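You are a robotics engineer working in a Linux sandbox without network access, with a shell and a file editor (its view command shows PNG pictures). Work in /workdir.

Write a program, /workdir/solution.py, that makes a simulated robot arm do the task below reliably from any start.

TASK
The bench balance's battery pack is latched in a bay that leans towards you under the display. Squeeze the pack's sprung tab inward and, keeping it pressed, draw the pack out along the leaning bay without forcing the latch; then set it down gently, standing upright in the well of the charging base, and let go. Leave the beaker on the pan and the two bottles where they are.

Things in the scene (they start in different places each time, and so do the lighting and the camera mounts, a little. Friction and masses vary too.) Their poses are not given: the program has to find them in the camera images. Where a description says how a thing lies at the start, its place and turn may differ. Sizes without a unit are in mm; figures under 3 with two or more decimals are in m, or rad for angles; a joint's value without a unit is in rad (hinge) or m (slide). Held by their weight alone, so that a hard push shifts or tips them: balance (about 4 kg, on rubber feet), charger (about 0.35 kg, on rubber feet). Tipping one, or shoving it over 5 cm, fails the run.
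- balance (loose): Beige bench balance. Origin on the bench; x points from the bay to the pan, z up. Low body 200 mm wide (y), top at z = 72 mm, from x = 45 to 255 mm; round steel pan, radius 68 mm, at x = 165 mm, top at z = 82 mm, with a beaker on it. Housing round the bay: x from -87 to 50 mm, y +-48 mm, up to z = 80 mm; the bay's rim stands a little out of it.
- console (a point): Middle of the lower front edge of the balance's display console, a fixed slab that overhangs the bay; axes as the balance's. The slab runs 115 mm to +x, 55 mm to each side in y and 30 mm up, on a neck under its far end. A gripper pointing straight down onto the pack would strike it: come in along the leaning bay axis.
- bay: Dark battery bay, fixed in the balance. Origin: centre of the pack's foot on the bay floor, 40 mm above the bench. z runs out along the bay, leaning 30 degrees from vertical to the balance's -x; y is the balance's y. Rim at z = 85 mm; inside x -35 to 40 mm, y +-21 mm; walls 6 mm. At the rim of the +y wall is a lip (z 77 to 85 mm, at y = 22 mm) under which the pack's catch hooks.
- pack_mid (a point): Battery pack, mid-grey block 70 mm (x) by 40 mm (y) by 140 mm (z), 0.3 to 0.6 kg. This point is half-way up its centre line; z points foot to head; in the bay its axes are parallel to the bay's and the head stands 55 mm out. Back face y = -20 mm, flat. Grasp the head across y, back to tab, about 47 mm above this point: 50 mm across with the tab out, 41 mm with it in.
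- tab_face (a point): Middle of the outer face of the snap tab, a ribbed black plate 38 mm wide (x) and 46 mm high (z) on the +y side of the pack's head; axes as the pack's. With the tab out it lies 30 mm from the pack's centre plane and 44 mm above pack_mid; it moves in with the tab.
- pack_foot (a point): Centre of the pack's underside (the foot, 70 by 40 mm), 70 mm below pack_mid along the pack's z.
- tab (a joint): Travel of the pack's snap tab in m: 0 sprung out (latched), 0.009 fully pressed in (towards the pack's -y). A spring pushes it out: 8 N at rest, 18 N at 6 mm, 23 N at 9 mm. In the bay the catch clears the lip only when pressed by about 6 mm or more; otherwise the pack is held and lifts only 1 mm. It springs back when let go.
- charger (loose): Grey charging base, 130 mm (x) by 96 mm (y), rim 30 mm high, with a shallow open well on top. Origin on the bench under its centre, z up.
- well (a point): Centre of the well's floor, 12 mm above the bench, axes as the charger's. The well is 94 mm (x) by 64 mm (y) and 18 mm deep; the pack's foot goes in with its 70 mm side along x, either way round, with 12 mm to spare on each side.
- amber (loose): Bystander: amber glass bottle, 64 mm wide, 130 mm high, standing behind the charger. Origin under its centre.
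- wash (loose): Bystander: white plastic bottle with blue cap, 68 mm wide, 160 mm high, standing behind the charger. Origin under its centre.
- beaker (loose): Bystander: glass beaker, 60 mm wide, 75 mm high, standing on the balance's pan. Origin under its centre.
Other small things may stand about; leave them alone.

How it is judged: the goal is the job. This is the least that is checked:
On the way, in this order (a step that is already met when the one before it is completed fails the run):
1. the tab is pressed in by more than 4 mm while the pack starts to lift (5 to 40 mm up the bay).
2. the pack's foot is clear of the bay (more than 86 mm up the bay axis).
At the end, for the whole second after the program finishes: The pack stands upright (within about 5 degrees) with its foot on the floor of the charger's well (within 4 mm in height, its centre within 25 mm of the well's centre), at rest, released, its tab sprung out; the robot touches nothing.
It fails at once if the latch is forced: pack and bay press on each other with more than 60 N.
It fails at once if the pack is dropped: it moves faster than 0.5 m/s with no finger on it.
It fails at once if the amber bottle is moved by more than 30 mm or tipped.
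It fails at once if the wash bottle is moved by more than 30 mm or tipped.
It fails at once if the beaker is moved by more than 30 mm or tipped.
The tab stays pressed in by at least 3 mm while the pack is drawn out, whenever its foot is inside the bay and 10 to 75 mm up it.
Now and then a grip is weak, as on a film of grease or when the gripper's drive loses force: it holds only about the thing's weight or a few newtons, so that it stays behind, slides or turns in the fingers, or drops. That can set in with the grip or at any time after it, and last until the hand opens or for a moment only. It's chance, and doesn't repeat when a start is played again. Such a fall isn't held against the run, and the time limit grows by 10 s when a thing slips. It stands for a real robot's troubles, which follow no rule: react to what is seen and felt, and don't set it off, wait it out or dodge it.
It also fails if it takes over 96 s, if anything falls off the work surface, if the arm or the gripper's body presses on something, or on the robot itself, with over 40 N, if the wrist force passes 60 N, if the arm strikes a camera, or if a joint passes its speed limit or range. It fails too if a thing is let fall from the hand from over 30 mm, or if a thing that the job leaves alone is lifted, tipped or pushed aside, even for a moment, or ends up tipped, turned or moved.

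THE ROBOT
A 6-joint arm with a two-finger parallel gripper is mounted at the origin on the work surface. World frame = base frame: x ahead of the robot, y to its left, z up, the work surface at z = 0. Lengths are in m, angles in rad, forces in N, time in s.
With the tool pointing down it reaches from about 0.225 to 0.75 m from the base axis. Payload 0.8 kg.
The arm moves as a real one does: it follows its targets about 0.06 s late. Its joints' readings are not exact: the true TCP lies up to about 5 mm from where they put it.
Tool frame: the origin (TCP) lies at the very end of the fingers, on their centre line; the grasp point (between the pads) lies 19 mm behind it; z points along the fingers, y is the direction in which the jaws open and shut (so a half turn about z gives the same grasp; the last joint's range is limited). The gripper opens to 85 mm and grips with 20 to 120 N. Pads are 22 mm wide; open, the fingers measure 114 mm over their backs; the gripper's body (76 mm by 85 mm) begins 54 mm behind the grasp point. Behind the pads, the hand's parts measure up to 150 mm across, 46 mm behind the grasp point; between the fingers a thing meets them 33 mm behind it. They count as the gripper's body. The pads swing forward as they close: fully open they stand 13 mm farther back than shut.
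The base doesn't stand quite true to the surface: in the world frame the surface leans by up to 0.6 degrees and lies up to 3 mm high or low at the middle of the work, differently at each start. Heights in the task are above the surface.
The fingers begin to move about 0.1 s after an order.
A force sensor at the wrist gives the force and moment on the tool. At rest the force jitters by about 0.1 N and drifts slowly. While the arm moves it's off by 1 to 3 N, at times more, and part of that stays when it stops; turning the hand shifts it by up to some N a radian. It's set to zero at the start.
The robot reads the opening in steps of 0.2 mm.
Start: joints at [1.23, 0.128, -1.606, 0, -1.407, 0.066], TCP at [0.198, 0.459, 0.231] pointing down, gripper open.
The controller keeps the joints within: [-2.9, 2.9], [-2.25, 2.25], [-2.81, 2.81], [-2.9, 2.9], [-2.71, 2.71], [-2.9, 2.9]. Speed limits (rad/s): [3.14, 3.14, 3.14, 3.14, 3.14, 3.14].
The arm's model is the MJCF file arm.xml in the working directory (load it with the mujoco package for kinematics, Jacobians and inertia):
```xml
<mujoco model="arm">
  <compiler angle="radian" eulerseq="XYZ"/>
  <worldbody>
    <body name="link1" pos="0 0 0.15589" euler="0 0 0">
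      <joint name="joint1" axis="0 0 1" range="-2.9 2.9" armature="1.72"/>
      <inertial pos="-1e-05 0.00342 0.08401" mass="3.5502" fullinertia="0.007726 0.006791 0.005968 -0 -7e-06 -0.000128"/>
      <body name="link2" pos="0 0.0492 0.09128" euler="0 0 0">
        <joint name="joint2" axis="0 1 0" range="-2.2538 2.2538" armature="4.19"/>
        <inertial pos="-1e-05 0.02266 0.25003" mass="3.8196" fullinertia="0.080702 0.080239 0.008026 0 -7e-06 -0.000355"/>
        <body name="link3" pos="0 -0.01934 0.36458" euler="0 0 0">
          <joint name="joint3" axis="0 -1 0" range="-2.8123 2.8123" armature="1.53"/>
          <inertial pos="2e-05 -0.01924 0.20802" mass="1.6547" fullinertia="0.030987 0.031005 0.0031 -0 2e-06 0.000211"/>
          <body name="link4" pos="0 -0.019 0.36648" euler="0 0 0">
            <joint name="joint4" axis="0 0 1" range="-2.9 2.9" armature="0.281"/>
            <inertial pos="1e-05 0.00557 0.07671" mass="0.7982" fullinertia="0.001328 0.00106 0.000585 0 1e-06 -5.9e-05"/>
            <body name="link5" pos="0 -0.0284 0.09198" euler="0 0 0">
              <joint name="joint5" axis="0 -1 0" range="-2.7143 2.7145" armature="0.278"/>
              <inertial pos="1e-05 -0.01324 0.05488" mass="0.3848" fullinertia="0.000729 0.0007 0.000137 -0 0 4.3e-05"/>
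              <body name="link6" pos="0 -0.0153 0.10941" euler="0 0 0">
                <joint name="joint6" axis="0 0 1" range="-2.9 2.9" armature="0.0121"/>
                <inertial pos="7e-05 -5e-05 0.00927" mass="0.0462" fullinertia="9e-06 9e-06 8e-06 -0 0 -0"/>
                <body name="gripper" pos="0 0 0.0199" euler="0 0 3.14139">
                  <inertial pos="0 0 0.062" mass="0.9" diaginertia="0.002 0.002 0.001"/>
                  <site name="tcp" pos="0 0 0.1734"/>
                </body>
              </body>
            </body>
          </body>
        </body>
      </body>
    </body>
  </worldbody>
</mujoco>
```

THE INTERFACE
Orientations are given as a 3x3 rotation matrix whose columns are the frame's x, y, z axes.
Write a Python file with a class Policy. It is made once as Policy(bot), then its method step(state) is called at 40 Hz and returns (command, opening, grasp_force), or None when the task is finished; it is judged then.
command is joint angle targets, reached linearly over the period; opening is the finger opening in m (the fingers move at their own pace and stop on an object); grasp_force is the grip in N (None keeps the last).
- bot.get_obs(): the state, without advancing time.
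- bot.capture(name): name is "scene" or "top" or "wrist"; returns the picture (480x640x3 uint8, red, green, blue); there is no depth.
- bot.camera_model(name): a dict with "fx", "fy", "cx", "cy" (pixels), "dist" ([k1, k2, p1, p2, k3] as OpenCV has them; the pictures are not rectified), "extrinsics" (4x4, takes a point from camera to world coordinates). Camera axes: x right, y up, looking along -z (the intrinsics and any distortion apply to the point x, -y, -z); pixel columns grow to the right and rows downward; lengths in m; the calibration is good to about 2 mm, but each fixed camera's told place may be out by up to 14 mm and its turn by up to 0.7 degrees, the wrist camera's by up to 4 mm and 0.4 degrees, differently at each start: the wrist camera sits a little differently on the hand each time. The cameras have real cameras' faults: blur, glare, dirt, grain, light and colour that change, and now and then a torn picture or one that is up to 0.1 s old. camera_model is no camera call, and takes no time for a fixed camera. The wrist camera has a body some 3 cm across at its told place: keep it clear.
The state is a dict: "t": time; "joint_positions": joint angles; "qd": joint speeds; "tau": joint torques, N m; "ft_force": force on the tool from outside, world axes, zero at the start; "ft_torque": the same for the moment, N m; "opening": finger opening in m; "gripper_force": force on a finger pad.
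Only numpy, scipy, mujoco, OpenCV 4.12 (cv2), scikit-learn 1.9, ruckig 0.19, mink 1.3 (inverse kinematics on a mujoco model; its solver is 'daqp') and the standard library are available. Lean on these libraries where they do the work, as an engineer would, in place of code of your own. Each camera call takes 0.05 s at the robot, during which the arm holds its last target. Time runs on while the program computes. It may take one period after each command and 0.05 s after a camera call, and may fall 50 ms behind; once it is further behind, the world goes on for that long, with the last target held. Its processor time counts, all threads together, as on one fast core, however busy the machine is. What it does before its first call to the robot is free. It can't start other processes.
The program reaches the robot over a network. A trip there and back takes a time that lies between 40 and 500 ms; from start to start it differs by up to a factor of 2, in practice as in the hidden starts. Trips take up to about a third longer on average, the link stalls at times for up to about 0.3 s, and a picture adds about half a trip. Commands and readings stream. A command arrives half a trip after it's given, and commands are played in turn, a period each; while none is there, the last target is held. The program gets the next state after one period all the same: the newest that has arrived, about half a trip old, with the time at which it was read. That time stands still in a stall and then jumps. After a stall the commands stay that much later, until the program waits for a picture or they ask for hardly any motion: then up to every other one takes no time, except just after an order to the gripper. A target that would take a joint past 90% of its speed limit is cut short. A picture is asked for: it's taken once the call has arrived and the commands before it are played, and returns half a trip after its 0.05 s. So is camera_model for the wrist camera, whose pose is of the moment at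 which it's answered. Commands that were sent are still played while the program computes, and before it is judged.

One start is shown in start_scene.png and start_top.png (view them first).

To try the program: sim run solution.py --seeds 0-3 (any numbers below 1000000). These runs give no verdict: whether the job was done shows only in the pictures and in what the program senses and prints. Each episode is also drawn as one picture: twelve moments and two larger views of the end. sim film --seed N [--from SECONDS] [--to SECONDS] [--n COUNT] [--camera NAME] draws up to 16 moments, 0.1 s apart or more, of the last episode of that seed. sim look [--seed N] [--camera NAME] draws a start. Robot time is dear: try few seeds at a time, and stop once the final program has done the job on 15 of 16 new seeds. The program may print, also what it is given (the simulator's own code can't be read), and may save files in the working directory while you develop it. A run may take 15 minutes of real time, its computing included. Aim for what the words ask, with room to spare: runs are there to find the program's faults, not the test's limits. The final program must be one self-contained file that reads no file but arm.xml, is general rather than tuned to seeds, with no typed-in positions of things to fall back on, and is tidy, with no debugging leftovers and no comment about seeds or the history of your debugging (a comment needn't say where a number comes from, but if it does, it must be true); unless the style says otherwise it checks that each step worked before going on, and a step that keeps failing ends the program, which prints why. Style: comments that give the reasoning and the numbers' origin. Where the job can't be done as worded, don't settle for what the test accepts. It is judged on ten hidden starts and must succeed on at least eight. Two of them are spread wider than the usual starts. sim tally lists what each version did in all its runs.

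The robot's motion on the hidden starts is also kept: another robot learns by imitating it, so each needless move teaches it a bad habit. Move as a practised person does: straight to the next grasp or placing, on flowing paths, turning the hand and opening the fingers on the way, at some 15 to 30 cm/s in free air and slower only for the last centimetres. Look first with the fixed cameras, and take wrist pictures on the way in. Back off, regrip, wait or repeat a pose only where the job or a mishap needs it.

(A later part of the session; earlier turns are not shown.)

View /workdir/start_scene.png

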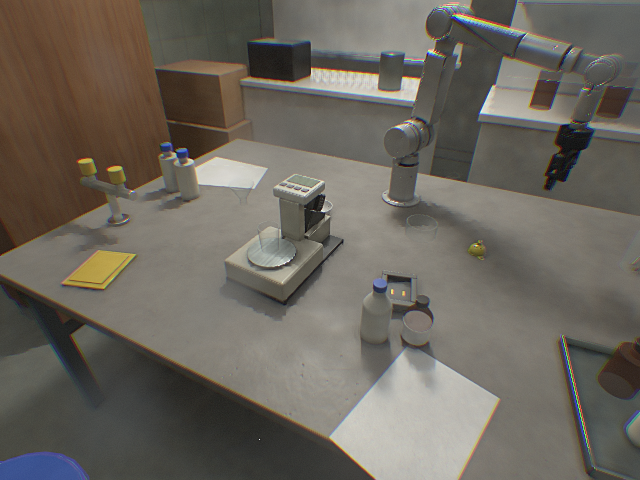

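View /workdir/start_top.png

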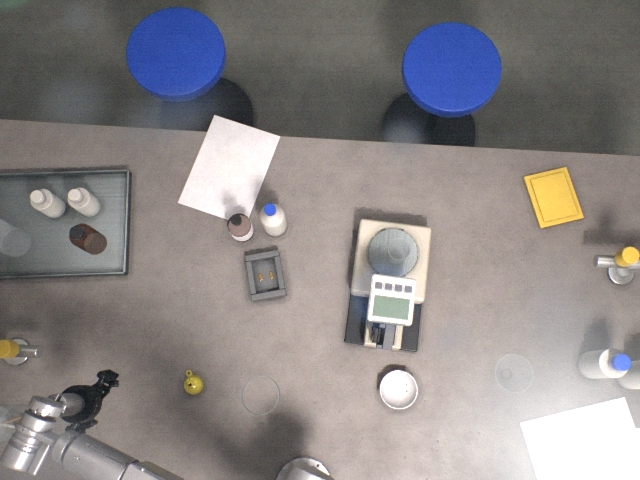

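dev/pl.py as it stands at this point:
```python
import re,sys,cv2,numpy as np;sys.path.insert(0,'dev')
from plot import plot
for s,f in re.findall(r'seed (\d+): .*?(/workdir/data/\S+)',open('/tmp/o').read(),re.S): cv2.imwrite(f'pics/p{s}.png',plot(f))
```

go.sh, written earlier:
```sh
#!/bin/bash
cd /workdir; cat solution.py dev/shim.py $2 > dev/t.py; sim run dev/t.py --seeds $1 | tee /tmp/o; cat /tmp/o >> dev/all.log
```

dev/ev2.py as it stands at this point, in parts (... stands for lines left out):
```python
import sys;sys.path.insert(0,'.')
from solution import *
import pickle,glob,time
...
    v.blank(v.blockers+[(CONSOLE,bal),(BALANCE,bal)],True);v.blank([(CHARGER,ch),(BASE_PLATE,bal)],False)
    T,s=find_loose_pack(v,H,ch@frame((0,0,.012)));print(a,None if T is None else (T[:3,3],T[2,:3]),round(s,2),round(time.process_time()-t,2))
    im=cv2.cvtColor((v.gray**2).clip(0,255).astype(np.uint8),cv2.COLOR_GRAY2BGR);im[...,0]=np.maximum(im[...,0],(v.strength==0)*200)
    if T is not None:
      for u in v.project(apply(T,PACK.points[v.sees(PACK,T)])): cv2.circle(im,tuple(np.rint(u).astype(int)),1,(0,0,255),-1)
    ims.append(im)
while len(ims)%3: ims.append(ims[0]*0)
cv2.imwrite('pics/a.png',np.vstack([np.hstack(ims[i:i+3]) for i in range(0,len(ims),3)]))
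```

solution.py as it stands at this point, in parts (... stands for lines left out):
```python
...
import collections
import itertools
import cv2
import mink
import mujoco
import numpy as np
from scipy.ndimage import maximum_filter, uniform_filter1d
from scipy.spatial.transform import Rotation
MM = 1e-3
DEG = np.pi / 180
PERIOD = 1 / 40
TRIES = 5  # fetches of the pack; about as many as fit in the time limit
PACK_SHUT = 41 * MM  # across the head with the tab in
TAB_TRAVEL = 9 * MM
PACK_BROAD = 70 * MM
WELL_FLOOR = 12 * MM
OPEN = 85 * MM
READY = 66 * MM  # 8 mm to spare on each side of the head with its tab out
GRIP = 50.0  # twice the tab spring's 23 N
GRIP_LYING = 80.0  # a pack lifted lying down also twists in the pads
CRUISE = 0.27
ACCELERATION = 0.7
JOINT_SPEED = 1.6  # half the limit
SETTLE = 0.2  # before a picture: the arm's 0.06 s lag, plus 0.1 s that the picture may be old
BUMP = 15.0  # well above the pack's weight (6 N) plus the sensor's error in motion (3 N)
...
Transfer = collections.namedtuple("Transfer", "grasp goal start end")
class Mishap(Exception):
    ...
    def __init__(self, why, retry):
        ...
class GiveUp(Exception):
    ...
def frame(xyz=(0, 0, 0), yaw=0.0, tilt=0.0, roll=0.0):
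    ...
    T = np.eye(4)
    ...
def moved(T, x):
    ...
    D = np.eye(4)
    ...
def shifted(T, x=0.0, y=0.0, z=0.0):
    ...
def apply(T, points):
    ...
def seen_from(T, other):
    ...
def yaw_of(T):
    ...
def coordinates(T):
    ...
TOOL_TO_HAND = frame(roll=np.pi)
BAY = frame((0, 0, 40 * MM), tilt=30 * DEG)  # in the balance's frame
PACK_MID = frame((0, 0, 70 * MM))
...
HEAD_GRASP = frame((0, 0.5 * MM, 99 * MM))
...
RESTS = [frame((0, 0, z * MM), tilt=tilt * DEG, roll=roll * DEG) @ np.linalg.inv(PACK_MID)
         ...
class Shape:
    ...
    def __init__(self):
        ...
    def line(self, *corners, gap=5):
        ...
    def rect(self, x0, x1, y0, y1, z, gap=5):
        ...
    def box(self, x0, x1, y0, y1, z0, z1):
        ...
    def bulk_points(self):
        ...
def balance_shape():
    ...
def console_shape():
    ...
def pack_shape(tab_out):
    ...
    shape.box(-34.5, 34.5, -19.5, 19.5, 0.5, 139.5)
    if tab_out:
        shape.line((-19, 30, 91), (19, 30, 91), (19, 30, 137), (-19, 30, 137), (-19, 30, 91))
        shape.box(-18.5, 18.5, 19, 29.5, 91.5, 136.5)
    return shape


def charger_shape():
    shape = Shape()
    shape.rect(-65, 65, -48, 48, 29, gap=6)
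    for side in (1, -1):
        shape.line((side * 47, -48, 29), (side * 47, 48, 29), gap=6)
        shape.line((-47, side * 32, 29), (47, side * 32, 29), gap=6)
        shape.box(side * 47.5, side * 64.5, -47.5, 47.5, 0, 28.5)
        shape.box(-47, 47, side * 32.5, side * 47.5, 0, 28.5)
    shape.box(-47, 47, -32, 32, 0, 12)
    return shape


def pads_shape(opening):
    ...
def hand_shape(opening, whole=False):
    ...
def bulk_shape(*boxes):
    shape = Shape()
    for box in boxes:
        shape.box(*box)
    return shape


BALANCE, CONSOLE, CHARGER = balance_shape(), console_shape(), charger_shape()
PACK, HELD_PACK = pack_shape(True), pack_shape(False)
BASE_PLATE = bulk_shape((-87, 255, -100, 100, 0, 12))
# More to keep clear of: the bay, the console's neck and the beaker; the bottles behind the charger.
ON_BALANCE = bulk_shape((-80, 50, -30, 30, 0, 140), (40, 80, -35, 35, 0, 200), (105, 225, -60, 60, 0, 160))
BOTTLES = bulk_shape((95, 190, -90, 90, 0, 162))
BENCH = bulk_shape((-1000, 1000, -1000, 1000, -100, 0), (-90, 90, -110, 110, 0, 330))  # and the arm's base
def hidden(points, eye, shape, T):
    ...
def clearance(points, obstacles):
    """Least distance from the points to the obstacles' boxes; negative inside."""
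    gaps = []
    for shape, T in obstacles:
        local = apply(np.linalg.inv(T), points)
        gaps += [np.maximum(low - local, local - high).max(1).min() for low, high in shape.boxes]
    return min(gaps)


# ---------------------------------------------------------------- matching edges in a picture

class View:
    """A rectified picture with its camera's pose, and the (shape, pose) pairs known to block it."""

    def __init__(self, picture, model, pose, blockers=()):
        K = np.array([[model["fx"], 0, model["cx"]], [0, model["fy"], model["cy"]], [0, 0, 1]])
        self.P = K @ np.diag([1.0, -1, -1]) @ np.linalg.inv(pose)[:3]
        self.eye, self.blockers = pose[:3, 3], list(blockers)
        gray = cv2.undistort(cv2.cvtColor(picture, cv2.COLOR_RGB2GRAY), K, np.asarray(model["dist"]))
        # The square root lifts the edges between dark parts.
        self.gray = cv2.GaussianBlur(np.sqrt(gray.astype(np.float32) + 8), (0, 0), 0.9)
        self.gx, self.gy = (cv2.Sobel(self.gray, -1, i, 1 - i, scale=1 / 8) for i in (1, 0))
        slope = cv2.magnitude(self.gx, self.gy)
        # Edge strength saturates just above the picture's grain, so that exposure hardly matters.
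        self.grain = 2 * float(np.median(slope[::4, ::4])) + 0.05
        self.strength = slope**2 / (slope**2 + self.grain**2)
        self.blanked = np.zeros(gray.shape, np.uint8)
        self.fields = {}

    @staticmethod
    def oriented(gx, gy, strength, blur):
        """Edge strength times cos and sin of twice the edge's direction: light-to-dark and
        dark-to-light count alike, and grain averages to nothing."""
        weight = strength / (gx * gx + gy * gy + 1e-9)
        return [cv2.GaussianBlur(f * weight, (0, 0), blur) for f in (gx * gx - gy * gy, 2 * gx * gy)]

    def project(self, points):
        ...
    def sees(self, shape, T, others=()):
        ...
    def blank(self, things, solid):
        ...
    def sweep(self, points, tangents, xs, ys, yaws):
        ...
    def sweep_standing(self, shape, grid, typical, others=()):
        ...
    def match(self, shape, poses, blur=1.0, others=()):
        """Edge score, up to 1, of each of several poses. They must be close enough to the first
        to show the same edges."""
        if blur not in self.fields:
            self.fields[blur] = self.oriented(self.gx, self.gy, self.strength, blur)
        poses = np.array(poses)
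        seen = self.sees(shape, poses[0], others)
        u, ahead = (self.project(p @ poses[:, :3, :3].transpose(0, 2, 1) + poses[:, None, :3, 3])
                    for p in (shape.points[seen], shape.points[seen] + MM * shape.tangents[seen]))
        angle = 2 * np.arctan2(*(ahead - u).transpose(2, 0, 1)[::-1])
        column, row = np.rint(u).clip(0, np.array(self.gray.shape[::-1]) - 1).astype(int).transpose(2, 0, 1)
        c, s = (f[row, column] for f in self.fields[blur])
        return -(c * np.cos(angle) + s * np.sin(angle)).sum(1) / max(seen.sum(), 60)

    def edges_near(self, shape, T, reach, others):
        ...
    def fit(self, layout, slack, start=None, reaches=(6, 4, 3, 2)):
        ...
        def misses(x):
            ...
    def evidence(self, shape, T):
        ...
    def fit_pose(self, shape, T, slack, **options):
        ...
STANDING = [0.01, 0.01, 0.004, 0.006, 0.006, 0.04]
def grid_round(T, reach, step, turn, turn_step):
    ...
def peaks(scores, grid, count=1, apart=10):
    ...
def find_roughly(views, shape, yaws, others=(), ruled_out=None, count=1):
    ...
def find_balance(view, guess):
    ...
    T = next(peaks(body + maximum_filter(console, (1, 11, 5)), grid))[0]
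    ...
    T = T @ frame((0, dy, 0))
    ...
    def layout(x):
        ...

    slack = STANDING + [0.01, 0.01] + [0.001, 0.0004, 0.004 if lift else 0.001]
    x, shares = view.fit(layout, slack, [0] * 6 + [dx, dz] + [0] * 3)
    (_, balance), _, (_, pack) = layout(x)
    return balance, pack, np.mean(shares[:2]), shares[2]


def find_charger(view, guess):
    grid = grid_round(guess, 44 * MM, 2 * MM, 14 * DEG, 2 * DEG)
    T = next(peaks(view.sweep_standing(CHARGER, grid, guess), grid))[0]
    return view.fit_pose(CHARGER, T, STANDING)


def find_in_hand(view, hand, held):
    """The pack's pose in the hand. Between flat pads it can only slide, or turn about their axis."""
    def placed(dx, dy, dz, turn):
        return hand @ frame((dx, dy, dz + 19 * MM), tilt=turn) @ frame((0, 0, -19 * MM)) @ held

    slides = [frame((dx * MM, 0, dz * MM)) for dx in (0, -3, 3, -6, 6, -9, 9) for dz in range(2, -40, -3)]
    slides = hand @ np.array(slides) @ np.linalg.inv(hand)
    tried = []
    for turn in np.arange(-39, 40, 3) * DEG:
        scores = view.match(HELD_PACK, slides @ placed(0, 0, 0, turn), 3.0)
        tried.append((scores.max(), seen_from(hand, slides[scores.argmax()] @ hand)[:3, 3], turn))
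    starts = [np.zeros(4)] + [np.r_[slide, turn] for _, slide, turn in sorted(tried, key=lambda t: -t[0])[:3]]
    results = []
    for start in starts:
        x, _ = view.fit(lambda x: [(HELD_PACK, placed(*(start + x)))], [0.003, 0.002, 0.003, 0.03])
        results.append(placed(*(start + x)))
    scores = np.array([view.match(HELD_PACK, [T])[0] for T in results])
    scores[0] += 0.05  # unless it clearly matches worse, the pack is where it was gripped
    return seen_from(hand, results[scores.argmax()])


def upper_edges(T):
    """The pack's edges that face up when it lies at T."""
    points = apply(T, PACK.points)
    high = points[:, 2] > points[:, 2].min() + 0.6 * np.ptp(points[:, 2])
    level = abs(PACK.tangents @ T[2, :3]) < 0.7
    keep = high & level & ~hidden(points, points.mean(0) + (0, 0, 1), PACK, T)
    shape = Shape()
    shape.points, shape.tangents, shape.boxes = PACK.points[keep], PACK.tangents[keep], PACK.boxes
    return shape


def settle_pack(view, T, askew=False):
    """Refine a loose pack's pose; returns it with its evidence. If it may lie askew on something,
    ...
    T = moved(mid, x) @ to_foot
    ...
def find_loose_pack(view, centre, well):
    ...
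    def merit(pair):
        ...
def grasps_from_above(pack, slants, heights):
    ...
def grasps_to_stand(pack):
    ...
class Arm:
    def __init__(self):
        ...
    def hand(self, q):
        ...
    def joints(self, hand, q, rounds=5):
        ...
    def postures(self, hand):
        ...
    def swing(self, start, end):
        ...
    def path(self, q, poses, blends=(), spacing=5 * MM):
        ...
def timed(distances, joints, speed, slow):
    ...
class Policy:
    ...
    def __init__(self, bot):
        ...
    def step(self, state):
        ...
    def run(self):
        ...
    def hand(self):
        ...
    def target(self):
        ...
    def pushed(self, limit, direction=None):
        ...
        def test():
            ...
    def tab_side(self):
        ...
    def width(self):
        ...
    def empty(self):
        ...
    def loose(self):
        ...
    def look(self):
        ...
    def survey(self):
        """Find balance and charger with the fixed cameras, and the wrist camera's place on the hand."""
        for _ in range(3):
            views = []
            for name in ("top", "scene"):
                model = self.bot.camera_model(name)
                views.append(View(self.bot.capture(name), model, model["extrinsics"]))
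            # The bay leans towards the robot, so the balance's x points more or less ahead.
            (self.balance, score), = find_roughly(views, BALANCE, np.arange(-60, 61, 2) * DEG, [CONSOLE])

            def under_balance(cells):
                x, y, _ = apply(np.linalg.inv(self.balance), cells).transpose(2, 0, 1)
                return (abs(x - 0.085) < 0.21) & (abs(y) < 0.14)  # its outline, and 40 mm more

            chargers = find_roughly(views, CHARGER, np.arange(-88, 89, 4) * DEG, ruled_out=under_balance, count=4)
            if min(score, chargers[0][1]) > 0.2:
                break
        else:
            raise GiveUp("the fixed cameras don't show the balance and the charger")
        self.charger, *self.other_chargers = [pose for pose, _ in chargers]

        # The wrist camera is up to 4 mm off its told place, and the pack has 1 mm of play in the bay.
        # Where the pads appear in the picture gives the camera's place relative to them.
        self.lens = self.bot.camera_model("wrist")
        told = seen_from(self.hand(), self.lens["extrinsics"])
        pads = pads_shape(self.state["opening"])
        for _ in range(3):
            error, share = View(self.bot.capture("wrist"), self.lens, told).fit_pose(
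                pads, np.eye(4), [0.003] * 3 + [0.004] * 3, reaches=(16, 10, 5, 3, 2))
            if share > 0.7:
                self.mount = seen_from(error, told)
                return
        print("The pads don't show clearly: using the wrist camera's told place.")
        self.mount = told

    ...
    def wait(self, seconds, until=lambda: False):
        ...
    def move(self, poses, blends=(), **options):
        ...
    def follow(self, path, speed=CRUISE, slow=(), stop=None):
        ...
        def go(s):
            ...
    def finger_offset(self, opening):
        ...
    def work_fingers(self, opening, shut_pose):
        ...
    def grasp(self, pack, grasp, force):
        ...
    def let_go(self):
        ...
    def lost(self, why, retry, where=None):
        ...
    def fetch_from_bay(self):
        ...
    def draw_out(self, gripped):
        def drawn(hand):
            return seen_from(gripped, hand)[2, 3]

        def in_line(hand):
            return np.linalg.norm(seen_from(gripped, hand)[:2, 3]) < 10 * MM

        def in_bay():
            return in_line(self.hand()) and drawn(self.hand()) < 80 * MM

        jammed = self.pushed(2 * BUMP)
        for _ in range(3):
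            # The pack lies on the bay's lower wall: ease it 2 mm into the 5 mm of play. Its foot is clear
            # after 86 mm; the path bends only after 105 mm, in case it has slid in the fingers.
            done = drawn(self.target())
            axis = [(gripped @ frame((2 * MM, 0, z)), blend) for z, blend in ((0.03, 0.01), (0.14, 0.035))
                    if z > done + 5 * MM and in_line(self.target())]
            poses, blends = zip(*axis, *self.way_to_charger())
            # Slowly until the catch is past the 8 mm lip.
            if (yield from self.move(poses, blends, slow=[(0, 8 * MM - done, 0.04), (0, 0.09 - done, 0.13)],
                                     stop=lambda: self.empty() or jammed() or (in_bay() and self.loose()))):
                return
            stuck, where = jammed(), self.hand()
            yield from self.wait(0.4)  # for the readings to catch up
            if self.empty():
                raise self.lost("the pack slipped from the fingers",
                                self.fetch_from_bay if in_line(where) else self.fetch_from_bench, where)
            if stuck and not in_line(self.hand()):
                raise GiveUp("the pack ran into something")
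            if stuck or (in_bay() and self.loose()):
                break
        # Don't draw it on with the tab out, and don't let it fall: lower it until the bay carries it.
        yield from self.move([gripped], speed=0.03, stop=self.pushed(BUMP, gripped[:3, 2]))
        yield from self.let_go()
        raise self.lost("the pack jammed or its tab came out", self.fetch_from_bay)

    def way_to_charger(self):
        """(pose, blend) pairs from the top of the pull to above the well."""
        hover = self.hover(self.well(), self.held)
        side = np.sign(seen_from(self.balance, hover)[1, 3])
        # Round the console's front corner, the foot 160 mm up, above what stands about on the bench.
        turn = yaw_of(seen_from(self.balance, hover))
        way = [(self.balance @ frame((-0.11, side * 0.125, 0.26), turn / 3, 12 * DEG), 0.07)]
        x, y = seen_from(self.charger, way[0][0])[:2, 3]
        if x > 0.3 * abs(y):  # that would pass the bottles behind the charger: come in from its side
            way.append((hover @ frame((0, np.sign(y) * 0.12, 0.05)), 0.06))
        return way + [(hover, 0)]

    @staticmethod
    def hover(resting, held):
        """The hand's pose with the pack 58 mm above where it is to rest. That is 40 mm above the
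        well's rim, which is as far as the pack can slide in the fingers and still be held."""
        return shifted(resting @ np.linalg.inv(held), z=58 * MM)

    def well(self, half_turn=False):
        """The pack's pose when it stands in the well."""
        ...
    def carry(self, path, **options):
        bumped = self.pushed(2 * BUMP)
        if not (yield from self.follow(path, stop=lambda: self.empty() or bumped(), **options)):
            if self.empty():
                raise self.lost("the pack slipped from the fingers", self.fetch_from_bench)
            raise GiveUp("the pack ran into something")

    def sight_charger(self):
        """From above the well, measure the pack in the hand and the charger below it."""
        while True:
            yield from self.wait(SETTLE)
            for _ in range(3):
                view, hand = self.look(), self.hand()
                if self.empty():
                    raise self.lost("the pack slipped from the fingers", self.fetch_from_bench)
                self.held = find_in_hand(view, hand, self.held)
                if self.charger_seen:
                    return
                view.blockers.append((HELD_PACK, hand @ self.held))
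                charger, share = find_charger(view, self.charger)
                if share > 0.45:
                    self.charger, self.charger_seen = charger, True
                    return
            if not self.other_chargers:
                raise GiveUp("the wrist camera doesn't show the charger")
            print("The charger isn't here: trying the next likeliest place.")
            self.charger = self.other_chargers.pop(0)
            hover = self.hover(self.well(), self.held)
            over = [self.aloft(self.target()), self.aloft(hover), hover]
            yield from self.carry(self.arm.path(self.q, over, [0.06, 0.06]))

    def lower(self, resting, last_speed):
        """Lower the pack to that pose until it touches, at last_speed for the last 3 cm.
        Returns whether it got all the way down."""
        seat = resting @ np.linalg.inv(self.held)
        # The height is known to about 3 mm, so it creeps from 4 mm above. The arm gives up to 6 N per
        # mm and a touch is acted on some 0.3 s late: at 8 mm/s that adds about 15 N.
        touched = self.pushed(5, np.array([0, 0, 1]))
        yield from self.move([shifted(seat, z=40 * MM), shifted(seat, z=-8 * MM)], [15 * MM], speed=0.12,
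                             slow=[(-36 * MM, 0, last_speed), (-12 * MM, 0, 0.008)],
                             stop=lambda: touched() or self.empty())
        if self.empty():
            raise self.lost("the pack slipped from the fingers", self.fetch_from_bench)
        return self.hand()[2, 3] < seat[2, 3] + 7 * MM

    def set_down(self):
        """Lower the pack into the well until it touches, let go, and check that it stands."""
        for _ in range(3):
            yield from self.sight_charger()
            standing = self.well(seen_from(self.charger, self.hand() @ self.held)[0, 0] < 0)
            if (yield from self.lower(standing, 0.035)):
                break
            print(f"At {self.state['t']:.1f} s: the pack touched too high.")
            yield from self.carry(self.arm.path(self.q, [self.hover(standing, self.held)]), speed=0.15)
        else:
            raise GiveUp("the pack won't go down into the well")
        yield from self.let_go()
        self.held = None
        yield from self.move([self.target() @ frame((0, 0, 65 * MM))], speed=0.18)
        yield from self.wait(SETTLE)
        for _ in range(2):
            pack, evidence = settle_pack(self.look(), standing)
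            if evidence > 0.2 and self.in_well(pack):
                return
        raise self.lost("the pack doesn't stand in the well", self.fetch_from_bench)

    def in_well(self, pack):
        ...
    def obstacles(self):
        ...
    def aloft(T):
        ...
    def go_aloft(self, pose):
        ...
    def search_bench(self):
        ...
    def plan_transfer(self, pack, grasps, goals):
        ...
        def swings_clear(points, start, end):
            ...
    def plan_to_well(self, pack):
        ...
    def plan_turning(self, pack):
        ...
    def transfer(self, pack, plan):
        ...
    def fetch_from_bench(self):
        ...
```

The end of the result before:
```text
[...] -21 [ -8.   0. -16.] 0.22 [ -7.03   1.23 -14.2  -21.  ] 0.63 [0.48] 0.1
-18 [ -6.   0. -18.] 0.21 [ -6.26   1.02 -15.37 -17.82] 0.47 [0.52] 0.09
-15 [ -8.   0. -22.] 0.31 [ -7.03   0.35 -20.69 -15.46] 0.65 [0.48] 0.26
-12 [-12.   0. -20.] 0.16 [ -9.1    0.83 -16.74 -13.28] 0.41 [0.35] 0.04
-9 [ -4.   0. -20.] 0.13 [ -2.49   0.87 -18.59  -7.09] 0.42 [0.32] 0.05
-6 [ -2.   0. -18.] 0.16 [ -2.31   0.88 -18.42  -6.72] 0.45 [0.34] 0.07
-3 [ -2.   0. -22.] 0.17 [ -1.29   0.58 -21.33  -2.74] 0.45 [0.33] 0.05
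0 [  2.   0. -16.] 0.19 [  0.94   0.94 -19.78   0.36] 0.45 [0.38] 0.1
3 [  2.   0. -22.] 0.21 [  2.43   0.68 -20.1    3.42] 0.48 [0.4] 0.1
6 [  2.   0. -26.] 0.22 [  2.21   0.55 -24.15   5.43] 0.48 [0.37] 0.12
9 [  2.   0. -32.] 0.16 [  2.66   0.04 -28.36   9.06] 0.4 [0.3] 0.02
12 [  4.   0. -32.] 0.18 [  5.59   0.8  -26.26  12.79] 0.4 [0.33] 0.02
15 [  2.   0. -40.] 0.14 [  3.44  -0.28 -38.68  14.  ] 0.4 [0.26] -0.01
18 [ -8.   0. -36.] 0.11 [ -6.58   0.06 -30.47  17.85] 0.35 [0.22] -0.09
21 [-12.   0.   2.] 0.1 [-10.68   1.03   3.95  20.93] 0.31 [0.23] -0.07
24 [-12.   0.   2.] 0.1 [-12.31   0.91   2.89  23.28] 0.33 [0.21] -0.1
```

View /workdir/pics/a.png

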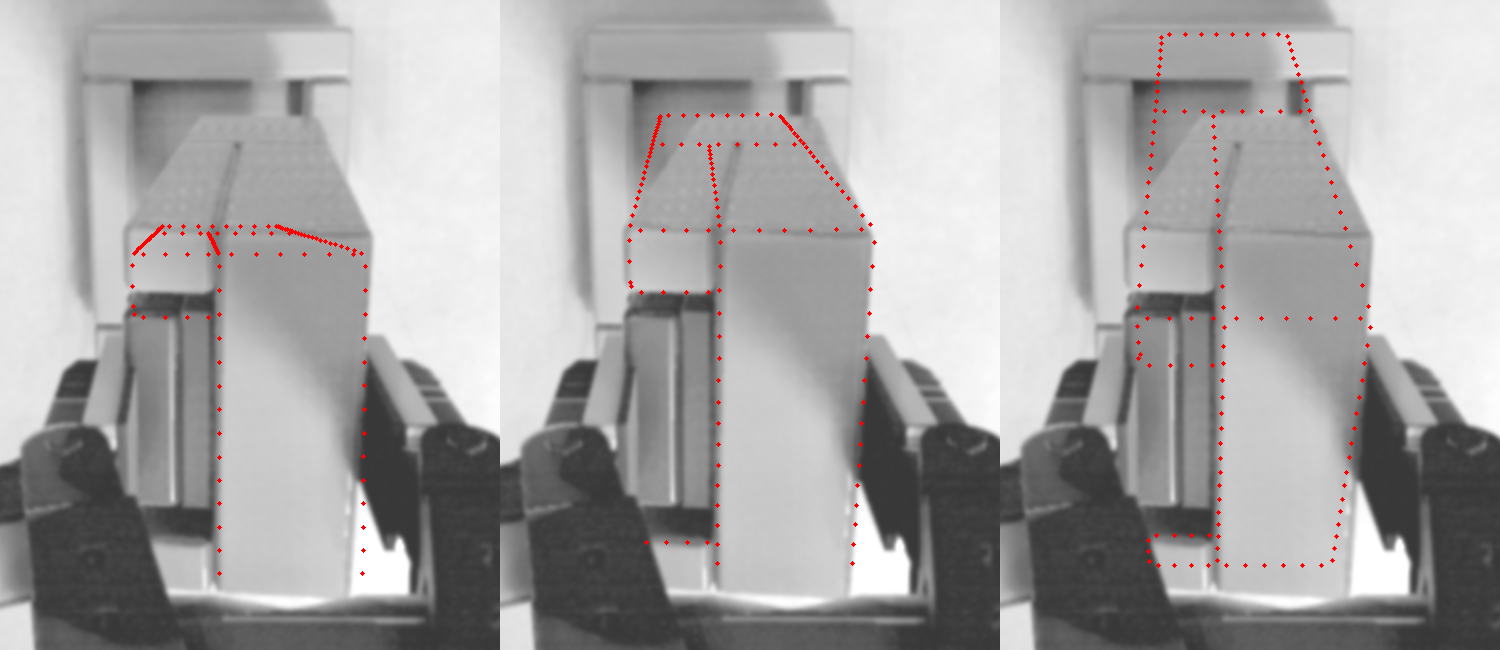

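```bash
cd /workdir; python - <<'E'
s=open('solution.py').read()
def rep(a,b):
    global s
    assert s.count(a)==1,a
    s=s.replace(a,b)
def cut(a,b,new):
    global s
    i=s.index(a);j=s.index(b) if b else len(s);s=s[:i]+new+s[j:]
rep('''        return -(c * np.cos(angle) + s * np.sin(angle)).sum(1) / max(seen.sum(), 60)''','''        # An edge that points at the camera covers few pixels, and counts for as little.
        rays = apply(poses[0], shape.points[seen]) - self.eye
        weight = np.linalg.norm(np.cross(rays, shape.tangents[seen] @ poses[0, :3, :3].T), axis=1)
        weight /= np.linalg.norm(rays, axis=1)
        return -(c * np.cos(angle) + s * np.sin(angle)) @ weight / max(weight.sum(), 50)''')
rep("def charger_shape():\n    shape = Shape()","def charger_shape(contacts):\n    shape = Shape()")
rep('''        shape.box(side * 47.5, side''','''        if contacts:  # too small for the fixed cameras
            shape.rect(-10, 10, side * 11, side * 19, 12.5, gap=3)
        shape.box(side * 47.5, side''')
rep("BALANCE, CONSOLE, CHARGER = balance_shape(), console_shape(), charger_shape()","BALANCE, CONSOLE = balance_shape(), console_shape()\nCHARGER, FAR_CHARGER = charger_shape(True), charger_shape(False)")
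rep("find_roughly(views, CHARGER, np.arange(-88, 89, 4) * DEG, ruled_out=under_balance, count=4)","find_roughly(views, FAR_CHARGER, np.arange(-88, 89, 4) * DEG,\n                                    ruled_out=under_balance, count=4)")
cut("def find_charger","def upper_edges",'''def find_charger(view, guess):
    """The charger's pose and how well it matched. Its rim and shadow give parallel edges that
    can be mistaken for each other, so several placings are fitted and compared."""
    grid = grid_round(guess, 44 * MM, 2 * MM, 14 * DEG, 2 * DEG)
    starts = peaks(view.sweep_standing(CHARGER, grid, guess), grid, count=4, apart=4)
    return max((view.fit_pose(CHARGER, T, STANDING) for T, _ in starts), key=lambda pair: pair[1])


def find_in_hand(view, hand, held):
    """The pack's pose in the hand. Between the pads it can slide and turn about their axis; once it
    has slid out to their tips it can also lean by some degrees towards one of them."""
    pads = hand @ frame((0, 0, 19 * MM))
    gripped = seen_from(pads, hand @ held)

    def refined(T):
        x, _ = view.fit(lambda x: [(HELD_PACK, moved(pads, x) @ T)], [0.003, 0.001, 0.003, 0.02, 0.03, 0.005])
        T = moved(pads, x) @ T
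        return T, view.match(HELD_PACK, [T])[0]

    best, score = refined(gripped)
    if score < 0.45:
        slides = np.array([frame((dx * MM, 0, dz * MM)) for dx in (0, -3, 3, -6, 6, -9, 9) for dz in range(2, -40, -3)])
        tried = []
        for turn, lean in itertools.product(range(-36, 37, 4), (-5, 0, 5)):
            poses = slides @ frame(tilt=turn * DEG, roll=lean * DEG) @ gripped
            scores = view.match(HELD_PACK, pads @ poses, 3.0)
            tried.append((poses[scores.argmax()], scores.max()))
        tried.sort(key=lambda pair: -pair[1])
        slid, slid_score = max((refined(T) for T, _ in tried[:6]), key=lambda pair: pair[1])
        if slid_score > score + 0.05:  # unless it clearly matches worse, the pack is where it was
            best = slid
    return seen_from(hand, best)


''')
cut("    def way_to_charger","    @staticmethod\n    def hover",'''    def way_to_charger(self):
        """(pose, blend) pairs from the top of the pull to just short of the well."""
        sighting = self.sighting_pose()
        there = seen_from(self.balance, sighting)
        # Round the console's front corner, the foot 160 mm up, above what stands about on the bench.
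        corner = self.balance @ frame((-0.11, np.sign(there[1, 3]) * 0.125, 0.26), yaw_of(there) / 3, 12 * DEG)
        return [(corner, 0.07), (sighting, 0)]

    def sighting_pose(self):
        """Short of the well, on the balance's side and in front, away from the bottles. From straight
        above it the pack would hide all but the charger's far end from the camera."""
        side = np.sign(seen_from(self.charger, self.balance)[1, 3])
        return self.hover(self.well() @ frame((-30 * MM, side * 70 * MM, 0)), self.held)

''')
cut("    def sight_charger","    def lower(",'''    def sight_charger(self):
        """Measure the pack in the hand, and the charger if it is in view."""
        while True:
            yield from self.wait(SETTLE)
            for _ in range(3):
                view, hand = self.look(), self.hand()
                if self.empty():
                    raise self.lost("the pack slipped from the fingers", self.fetch_from_bench)
                self.held = find_in_hand(view, hand, self.held)
                view.blockers.append((HELD_PACK, hand @ self.held))
                if view.sees(CHARGER, self.charger).mean() > 0.4:
                    charger, share = find_charger(view, self.charger)
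                    if share > 0.42:
                        self.charger, self.charger_seen = charger, True
                if self.charger_seen:
                    return
            if not self.other_chargers:
                raise GiveUp("the wrist camera doesn't show the charger")
            print("The charger isn't here: trying the next likeliest place.")
            self.charger = self.other_chargers.pop(0)
            sighting = self.sighting_pose()
            over = [self.aloft(self.target()), self.aloft(sighting), sighting]
            yield from self.carry(self.arm.path(self.q, over, [0.06, 0.06]))

''')
rep('''        for _ in range(3):
            yield from self.sight_charger()
''','''        for _ in range(3):
            yield from self.sight_charger()
            start = self.target()
''')
rep('''            yield from self.carry(self.arm.path(self.q, [self.hover(standing, self.held)]), speed=0.15)''','''            back = [shifted(self.target(), z=start[2, 3] - self.target()[2, 3]), start]
            yield from self.move(back, [15 * MM], speed=0.15, stop=self.empty)''')
rep("speed=0.12,\n","speed=0.15,\n")
rep('''        yield from self.move([gripped], speed=0.03, stop=self.pushed(BUMP, gripped[:3, 2]))''','''        # It may have slid down already, so the touch can come at any height: go slowly.
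        yield from self.move([gripped], speed=0.015, stop=self.pushed(8, gripped[:3, 2]))''')
open('solution.py','w').write(s)
E
cat > dev/ev7.py <<'E'
import sys;sys.path.insert(0,'.')
from solution import *
import solution as S,pickle,glob,time
np.set_printoptions(precision=1,suppress=True,linewidth=200)
arm=Arm()
def c(T): return np.r_[T[:3,3]*1e3,Rotation.from_matrix(T[:3,:3]).as_rotvec()/DEG]
for f in sorted(glob.glob('data/r_*.pkl')):
  d=pickle.load(open(f,'rb'));bal=d.get('bal');bal=d['rough'][0] if bal is None else bal;out=''
  for k,p in enumerate(d['pics'][3:]):
    H=arm.hand(p['st']['joint_positions']);v=View(p['img'],d['models']['wrist'],H@d['mount'],[(hand_shape(p['st']['opening']),H)])
    if .036<p['st']['opening']<.045 and H[2,2]>.9:
        t=time.process_time();r=find_in_hand(v,H,np.linalg.inv(HEAD_GRASP));out+=f' | hand {c(HEAD_GRASP@r)} {v.match(HELD_PACK,[H@r])[0]:.2f} {time.process_time()-t:.2f}s'
    elif k==0:
        b,pk,s1,s2=find_balance(v,bal);v.blockers+=[(CONSOLE,b)];out+=f' | bay {s1:.2f} {s2:.2f} ev {v.evidence(upper_edges(pk),pk):.2f}'
  print(f[-11:-4],out)
E
python dev/ev7.py
cat > dev/i_mu.py <<'E'
GRIP=30.
def _low(s,resting,last_speed):
    yield from _lower(s,resting,last_speed)
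    yield from s.move([shifted(s.target(),z=-.012)],speed=.008,stop=s.pushed(45))
    print('force',s.state['ft_force'],s.state['gripper_force']);yield from s.move([shifted(s.target(),z=.005)],speed=.02,stop=lambda:False)
    return True
_lower=_Base.lower;_Base.lower=_low
E
dev/go.sh 16-17 dev/i_mu.py; python dev/pl.py
```

View /workdir/pics/p16.png

```text
4553967  | bay 0.90 0.89 ev 0.94 | hand [-1.4  0.1 -1.  -0.2  0.  -0.1] 0.57 0.01s
4554227  | bay 0.92 0.73 ev 0.85 | hand [-0.7 -0.3  0.3 -0.4  0.1  0.1] 0.59 0.01s
3816373  | bay 0.97 0.60 ev 0.40
3832727  | bay 0.85 0.82 ev 0.93
3893144  | bay 0.87 0.78 ev 0.98
1766824  | bay 0.97 0.84 ev 0.92 | hand [-0.3 -0.7  0.1 -0.5 -0.3 -0. ] 0.56 0.01s
1846142  | bay 0.94 0.53 ev 0.44 | hand [-1.3  0.9  0.5  0.1  0.4  0.1] 0.53 0.01s
1873162  | bay 0.97 0.76 ev 0.77 | hand [-0.1  0.5 -0.3  0.1 -0.1  0.1] 0.58 0.01s
1922281  | bay 0.84 0.63 ev 0.56 | hand [ 1.8  0.6 -3.5  0.1 -0.8  0. ] 0.55 0.01s
7784305  | bay 0.96 0.75 ev 0.94
7855180  | bay 0.85 0.63 ev 0.58
7943670  | bay 0.87 0.77 ev 0.77
5170333  | bay 0.85 0.65 ev 0.55
5315054  | bay 0.96 0.70 ev 0.94
5317398  | bay 0.89 0.75 ev 0.74
3399866  | bay 0.96 0.72 ev 0.94
3606576  | bay 0.83 0.75 ev 0.75
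8244574  | bay 0.97 0.87 ev 0.95 | hand [-0.9 -0.2 -2.2 -0.3 -0.3 -0. ] 0.63 0.01s
8334100  | bay 0.87 0.58 ev 0.24
6584191  | bay 0.91 0.81 ev 0.89 | hand [ 0.1  0.2 -0.2 -0.3 -0.   0. ] 0.58 0.01s | hand [ 0.2  0.2  0.1 -0.3  0.1  0. ] 0.56 0.01s | hand [ 0.1  0.2  0.1 -0.3  0.1  0. ] 0.57 0.01s
2122574  | bay 0.76 0.59 ev 0.45 | hand [ 1.7  1.8 -0.7  0.6 -0.7  0.1] 0.52 0.01s
2218507  | bay 0.86 0.77 ev 0.95 | hand [-0.4  0.3  0.4 -0.2 -0.2 -0. ] 0.61 0.01s
9171233  | bay 0.97 0.55 ev 0.34 | hand [ 0.8  0.5 -3.1 -0.1 -0.9  0. ] 0.50 0.01s
9250683  | bay 0.98 0.73 ev 0.62 | hand [-0.1  0.6 -1.4  0.1  0.1  0.2] 0.56 0.01s | hand [  1.3 -11.2 -19.3  -5.2  -0.4   0.1] 0.62 0.11s | hand [  0.3 -11.4 -18.3  -5.4   0.4   0.3] 0.62 0.11s
seed 16: ran (19.69 s, 0.91 s of it while the program computed)
  peaks (forces smoothed over 0.04 s; joint_speed as a share of its limit): {'wrist_N': 46.16, 'joint_speed': 0.32}
  printed:
    /workdir/data/r_1799221446185115.pkl
    find_balance [-1.7 -8.2  4.6 -0.6 -0.1 -0.6] [ 0.2 -0.1  0.5 -0.   0.   0. ] 0.91 0.84
    find_in_hand [-0.3  0.8 -0.4  0.1 -0.  -0. ] 0.64
    find_charger [ 4.9 -1.1  2.4 -0.  -0.   1. ] 0.75
    force [-13.1  -2.   43.3] 35.74783265590668
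    let_go t 16.4 foot [ 5.8 -0.3 11.8 -0.  -0.9  0. ] [-9.5 -0.7 36.7]
    settle [ 4.1 -1.4 -0.8 -0.5 -0.2  0.7] 0.7
    in_well [ 4.1 -1.4 11.2 -0.5 -0.2  0.7]
    Done: the pack stands in the well.
seed 17: ran (22.98 s, 2.2 s of it while the program computed)
  peaks (forces smoothed over 0.04 s; joint_speed as a share of its limit): {'wrist_N': 52.17, 'joint_speed': 0.37}
  printed:
    /workdir/data/r_1799221446242391.pkl
    find_balance [10.3 -7.   4.6  0.3 -0.6 -0.7] [-0.3  0.5 -0.3  0.   0.   0. ] 0.87 0.75
    find_in_hand [-0.4 -1.   0.7 -0.6 -0.1  0. ] 0.59
    find_charger [-3.2 -1.7  0.9  0.  -0.  -0.3] 0.72
    force [-9.3  6.1 45.1] 37.79096066951752
    let_go t 15.8 foot [ 5.4 -4.6  9.9 -0.6 -0.7  0. ] [-10.1   6.7  50.8]
    settle [ 1.8 -1.6  0.3  0.2 -0.7 -0.7] -0.11
    settle [ 1.7 -1.3  1.7  0.2 -0.5 -1.1] -0.03
    At 18.4 s: the pack doesn't stand in the well.
    find_charger [-0.5  0.8 -4.2  0.   0.  -0.9] 0.43
    find_loose_pack [ 515.5 -339.2    5.1] [ 0.1  0.  10. ] 0.89
    in_well [ 3.7 -3.   8.4  0.1 -0.8  1.1]
    Done: the pack stands in the well.
seed 16 drawn, picture: /workdir/pics/film_45_16.png
seed 17 drawn, picture: /workdir/pics/film_45_17.png
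2 run
```

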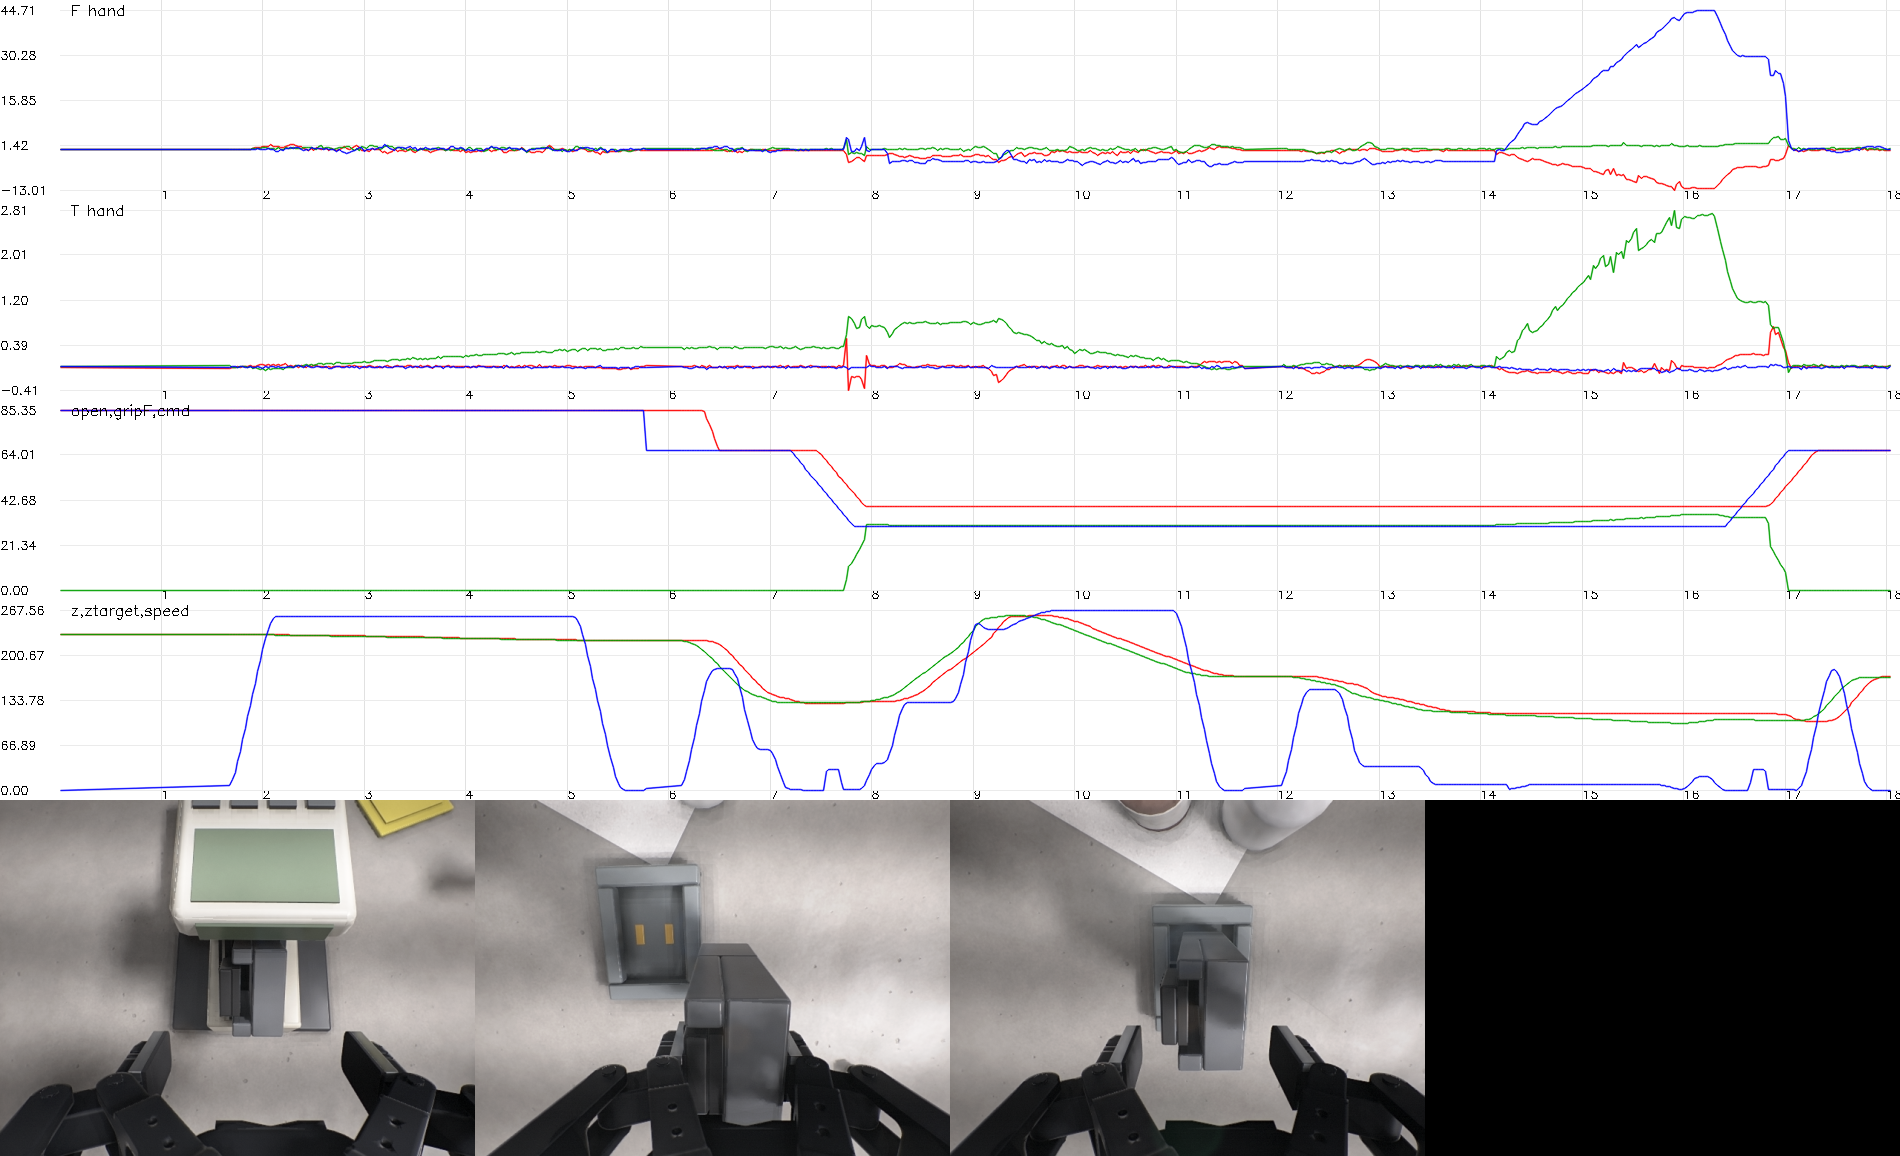

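```bash
cd /workdir; cat > dev/ev8.py <<'E'
import sys;sys.path.insert(0,'.')
from solution import *
import pickle
arm=Arm();d=pickle.load(open('data/r_1799221446242391.pkl','rb'));p=d['pics'][5];H=arm.hand(p['st']['joint_positions']);ims=[]
v=View(p['img'],d['models']['wrist'],H@d['mount'],[(hand_shape(p['st']['opening']),H)])
for a in(False,True):
    T,e=settle_pack(v,d['ch']@frame((0,0,.012)),a);print(e,v.grain,v.match(PACK,[T]))
    im=cv2.resize(cv2.cvtColor((v.gray*15).clip(0,255).astype(np.uint8),cv2.COLOR_GRAY2BGR),None,fx=2,fy=2)
    for u in v.project(apply(T,PACK.points[v.sees(PACK,T)])): cv2.circle(im,tuple(np.rint(u*2+.5).astype(int)),1,(0,0,255),-1)
    ims.append(im[250:900,450:950])
cv2.imwrite('pics/a.png',np.hstack(ims+[cv2.resize(p['img'][:,:,::-1],None,fx=2,fy=2)[250:900,450:950]]))
E
python dev/ev8.py
cat > dev/i_post.py <<'E'
_run=_Base.run
def _r(s):
    yield from _run(s)
    yield from s.move([shifted(s.target(),z=.12),s.balance@BAY@frame((0,0,.27)),s.balance@BAY@frame((0,0,.21))],[.05,.03]);yield from s.wait(.2)
    v=s.look();b,pk,_,_=find_balance(v,s.balance);v.blockers+=[(CONSOLE,b)];print('EMPTY ev',v.evidence(upper_edges(pk),pk))
_Base.run=_r
E
sed -i 's/^mk.*//' dev/i_post.py; (echo "TRIG=lambda s,loc:abs(loc[1])>.02;DUR=8;VAL=.053"; cat dev/inj.py dev/i_post.py) > dev/i_sp.py; dev/go.sh 21-24 dev/i_sp.py | grep -v drawn;  python dev/pl.py
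```

View /workdir/pics/a.png

```text
-0.5333630267786632 0.12272535562515259 [0.16536308]
0.7437233412941092 0.12272535562515259 [0.61223327]
seed 21: ran (28.86 s, 10.07 s of it while the program computed)
  peaks (forces smoothed over 0.04 s; joint_speed as a share of its limit): {'wrist_N': 6.84, 'joint_speed': 0.38}
  printed:
    /workdir/data/r_1799221498172802.pkl
    find_balance [-6.6 -9.5  2.3 -0.5  0.6 -0.5] [-0.1  0.2 -0.   0.   0.   0. ] 0.88 0.51
    INJECT 7.1917
    At 8.3 s: the pack slipped from the fingers.
    find_loose_pack [206.3 -29.8  24.7] [  0.1 -10.   -0.2] 0.53
    find_charger [ 8.4  5.5  0.1 -0.   0.  -0. ] 0.8
    find_loose_pack [ 640.5 -147.7   21.5] [-0.4  1.6  9.9] 0.36
    find_charger [ 2.5 -1.6  2.5 -0.   0.   0.1] 0.76
    find_loose_pack [531.9  92.   13.8] [0.1 9.9 1.2] 0.19
    find_loose_pack [314.8  60.6  23.9] [-0.2 10.   0.2] 0.87
    in_well [-366.4  121.1   21.1   86.4  -26.2  -28.7]
    Giving up: the pack lies where the hand can't take it.
    find_balance [-1.2 -0.3 -0.4  0.   0.1  0.3] [ 0.4  0.  -0.6  0.  -0.  -0. ] 0.98 0.37
    EMPTY ev -0.09269667521179435
seed 22: ran (33.73 s, 2.73 s of it while the program computed)
  peaks (forces smoothed over 0.04 s; joint_speed as a share of its limit): {'wrist_N': 8.85, 'joint_speed': 0.39}
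  printed:
    /workdir/data/r_1799221498104534.pkl
    find_balance [ 3.  -9.7  0.4 -0.5  0.1 -0.5] [ 1.6  0.2  0.1 -0.  -0.  -0. ] 0.89 0.62
    INJECT 8.25
    At 9.3 s: the pack slipped from the fingers.
    find_loose_pack [351.1 -50.   19.1] [-0.1 -9.9  1.3] 0.73
    find_charger [13.6  8.2 -0.6 -0.  -0.   2.5] 0.74
    in_well [-337.  -176.5   19.6  -80.3   22.7  -25.1]
    find_in_hand [-0.1 36.9  5.  13.8  0.1  0.1] 0.68
    let_go t 27.1 foot [ 0.1  0.3  8.3  0.1 -0.  -0. ] [-0.9 -1.1  2.5]
    settle [ 0.8  0.3 -2.6 -0.1 -0.1 -0.5] 0.95
    in_well [ 0.8  0.3  9.4 -0.1 -0.1 -0.5]
    Done: the pack stands in the well.
    find_balance [-0.8  0.3 -1.1  0.  -0.3  0.2] [ 0.5  0.1 -0.4  0.   0.   0. ] 0.9 0.39
    EMPTY ev -0.05122833950228995
seed 23: ran (52.53 s, 8.04 s of it while the program computed)
  peaks (forces smoothed over 0.04 s; joint_speed as a share of its limit): {'wrist_N': 16.76, 'joint_speed': 0.5}
  printed:
    /workdir/data/r_1799221498137939.pkl
    find_balance [-1.6  0.1  2.1 -0.4  0.5 -0.3] [ 1.3 -0.1 -0.4 -0.   0.  -0. ] 0.84 0.73
    INJECT 8.5667
    At 9.8 s: the pack slipped from the fingers.
    find_charger [ 2.8 -3.1  0.7 -0.1 -0.   0. ] 0.77
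    find_loose_pack [449.9 101.1  32.2] [10.  -0.   0.1] 0.8
    in_well [-224.8  173.5   31.7   34.6  -84.4   35.1]
    let_go t 30.6 foot [-143.8  187.3   29.7   32.5  -85.7   32.5] [-2.5  0.4  6.3]
    find_in_hand [-0.9  0.9  0.5  0.5  0.3 -0.2] 0.66
    let_go t 45.8 foot [   1.3    0.1   15.3    0.3    0.  -180. ] [-1.9 -0.4  1.4]
    settle [-1.1 -1.1 -0.6 -0.2 -1.2  0.5] 0.55
    in_well [   1.1    1.1   11.4   -1.9    0.3 -179.5]
    Done: the pack stands in the well.
    find_balance [ 7.5 -0.8 -0.4  0.  -0.5  0.2] [-1.1  0.1 -0.1 -0.   0.   0. ] 0.89 0.5
    EMPTY ev 0.21197431014416002
seed 24: ran (24.67 s, 2.08 s of it while the program computed)
  peaks (forces smoothed over 0.04 s; joint_speed as a share of its limit): {'wrist_N': 5.26, 'joint_speed': 0.5}
  printed:
    /workdir/data/r_1799221498054260.pkl
    find_balance [ -0.2 -20.5  -1.    0.4   0.   -0.5] [ 1.1  0.1 -0.6 -0.   0.   0. ] 0.93 0.69
    INJECT 9.5667
    At 10.8 s: the pack slipped from the fingers.
    find_loose_pack [ 414.2 -127.6   17.1] [-0.1 -9.9  1.2] 0.75
    find_charger [ 3.1 15.2  1.7 -0.  -0.  -0.6] 0.68
    in_well [-107.1 -299.6   15.3  -70.1  -54.1   61.5]
    Giving up: the arm can't reach where it has to go.
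    find_balance [-0.3  0.6 -0.9  0.1 -0.3  0.1] [ 0.2 -0.6 -0.5  0.   0.  -0. ] 0.93 0.43
    EMPTY ev -0.03527883368010391
4 run
```

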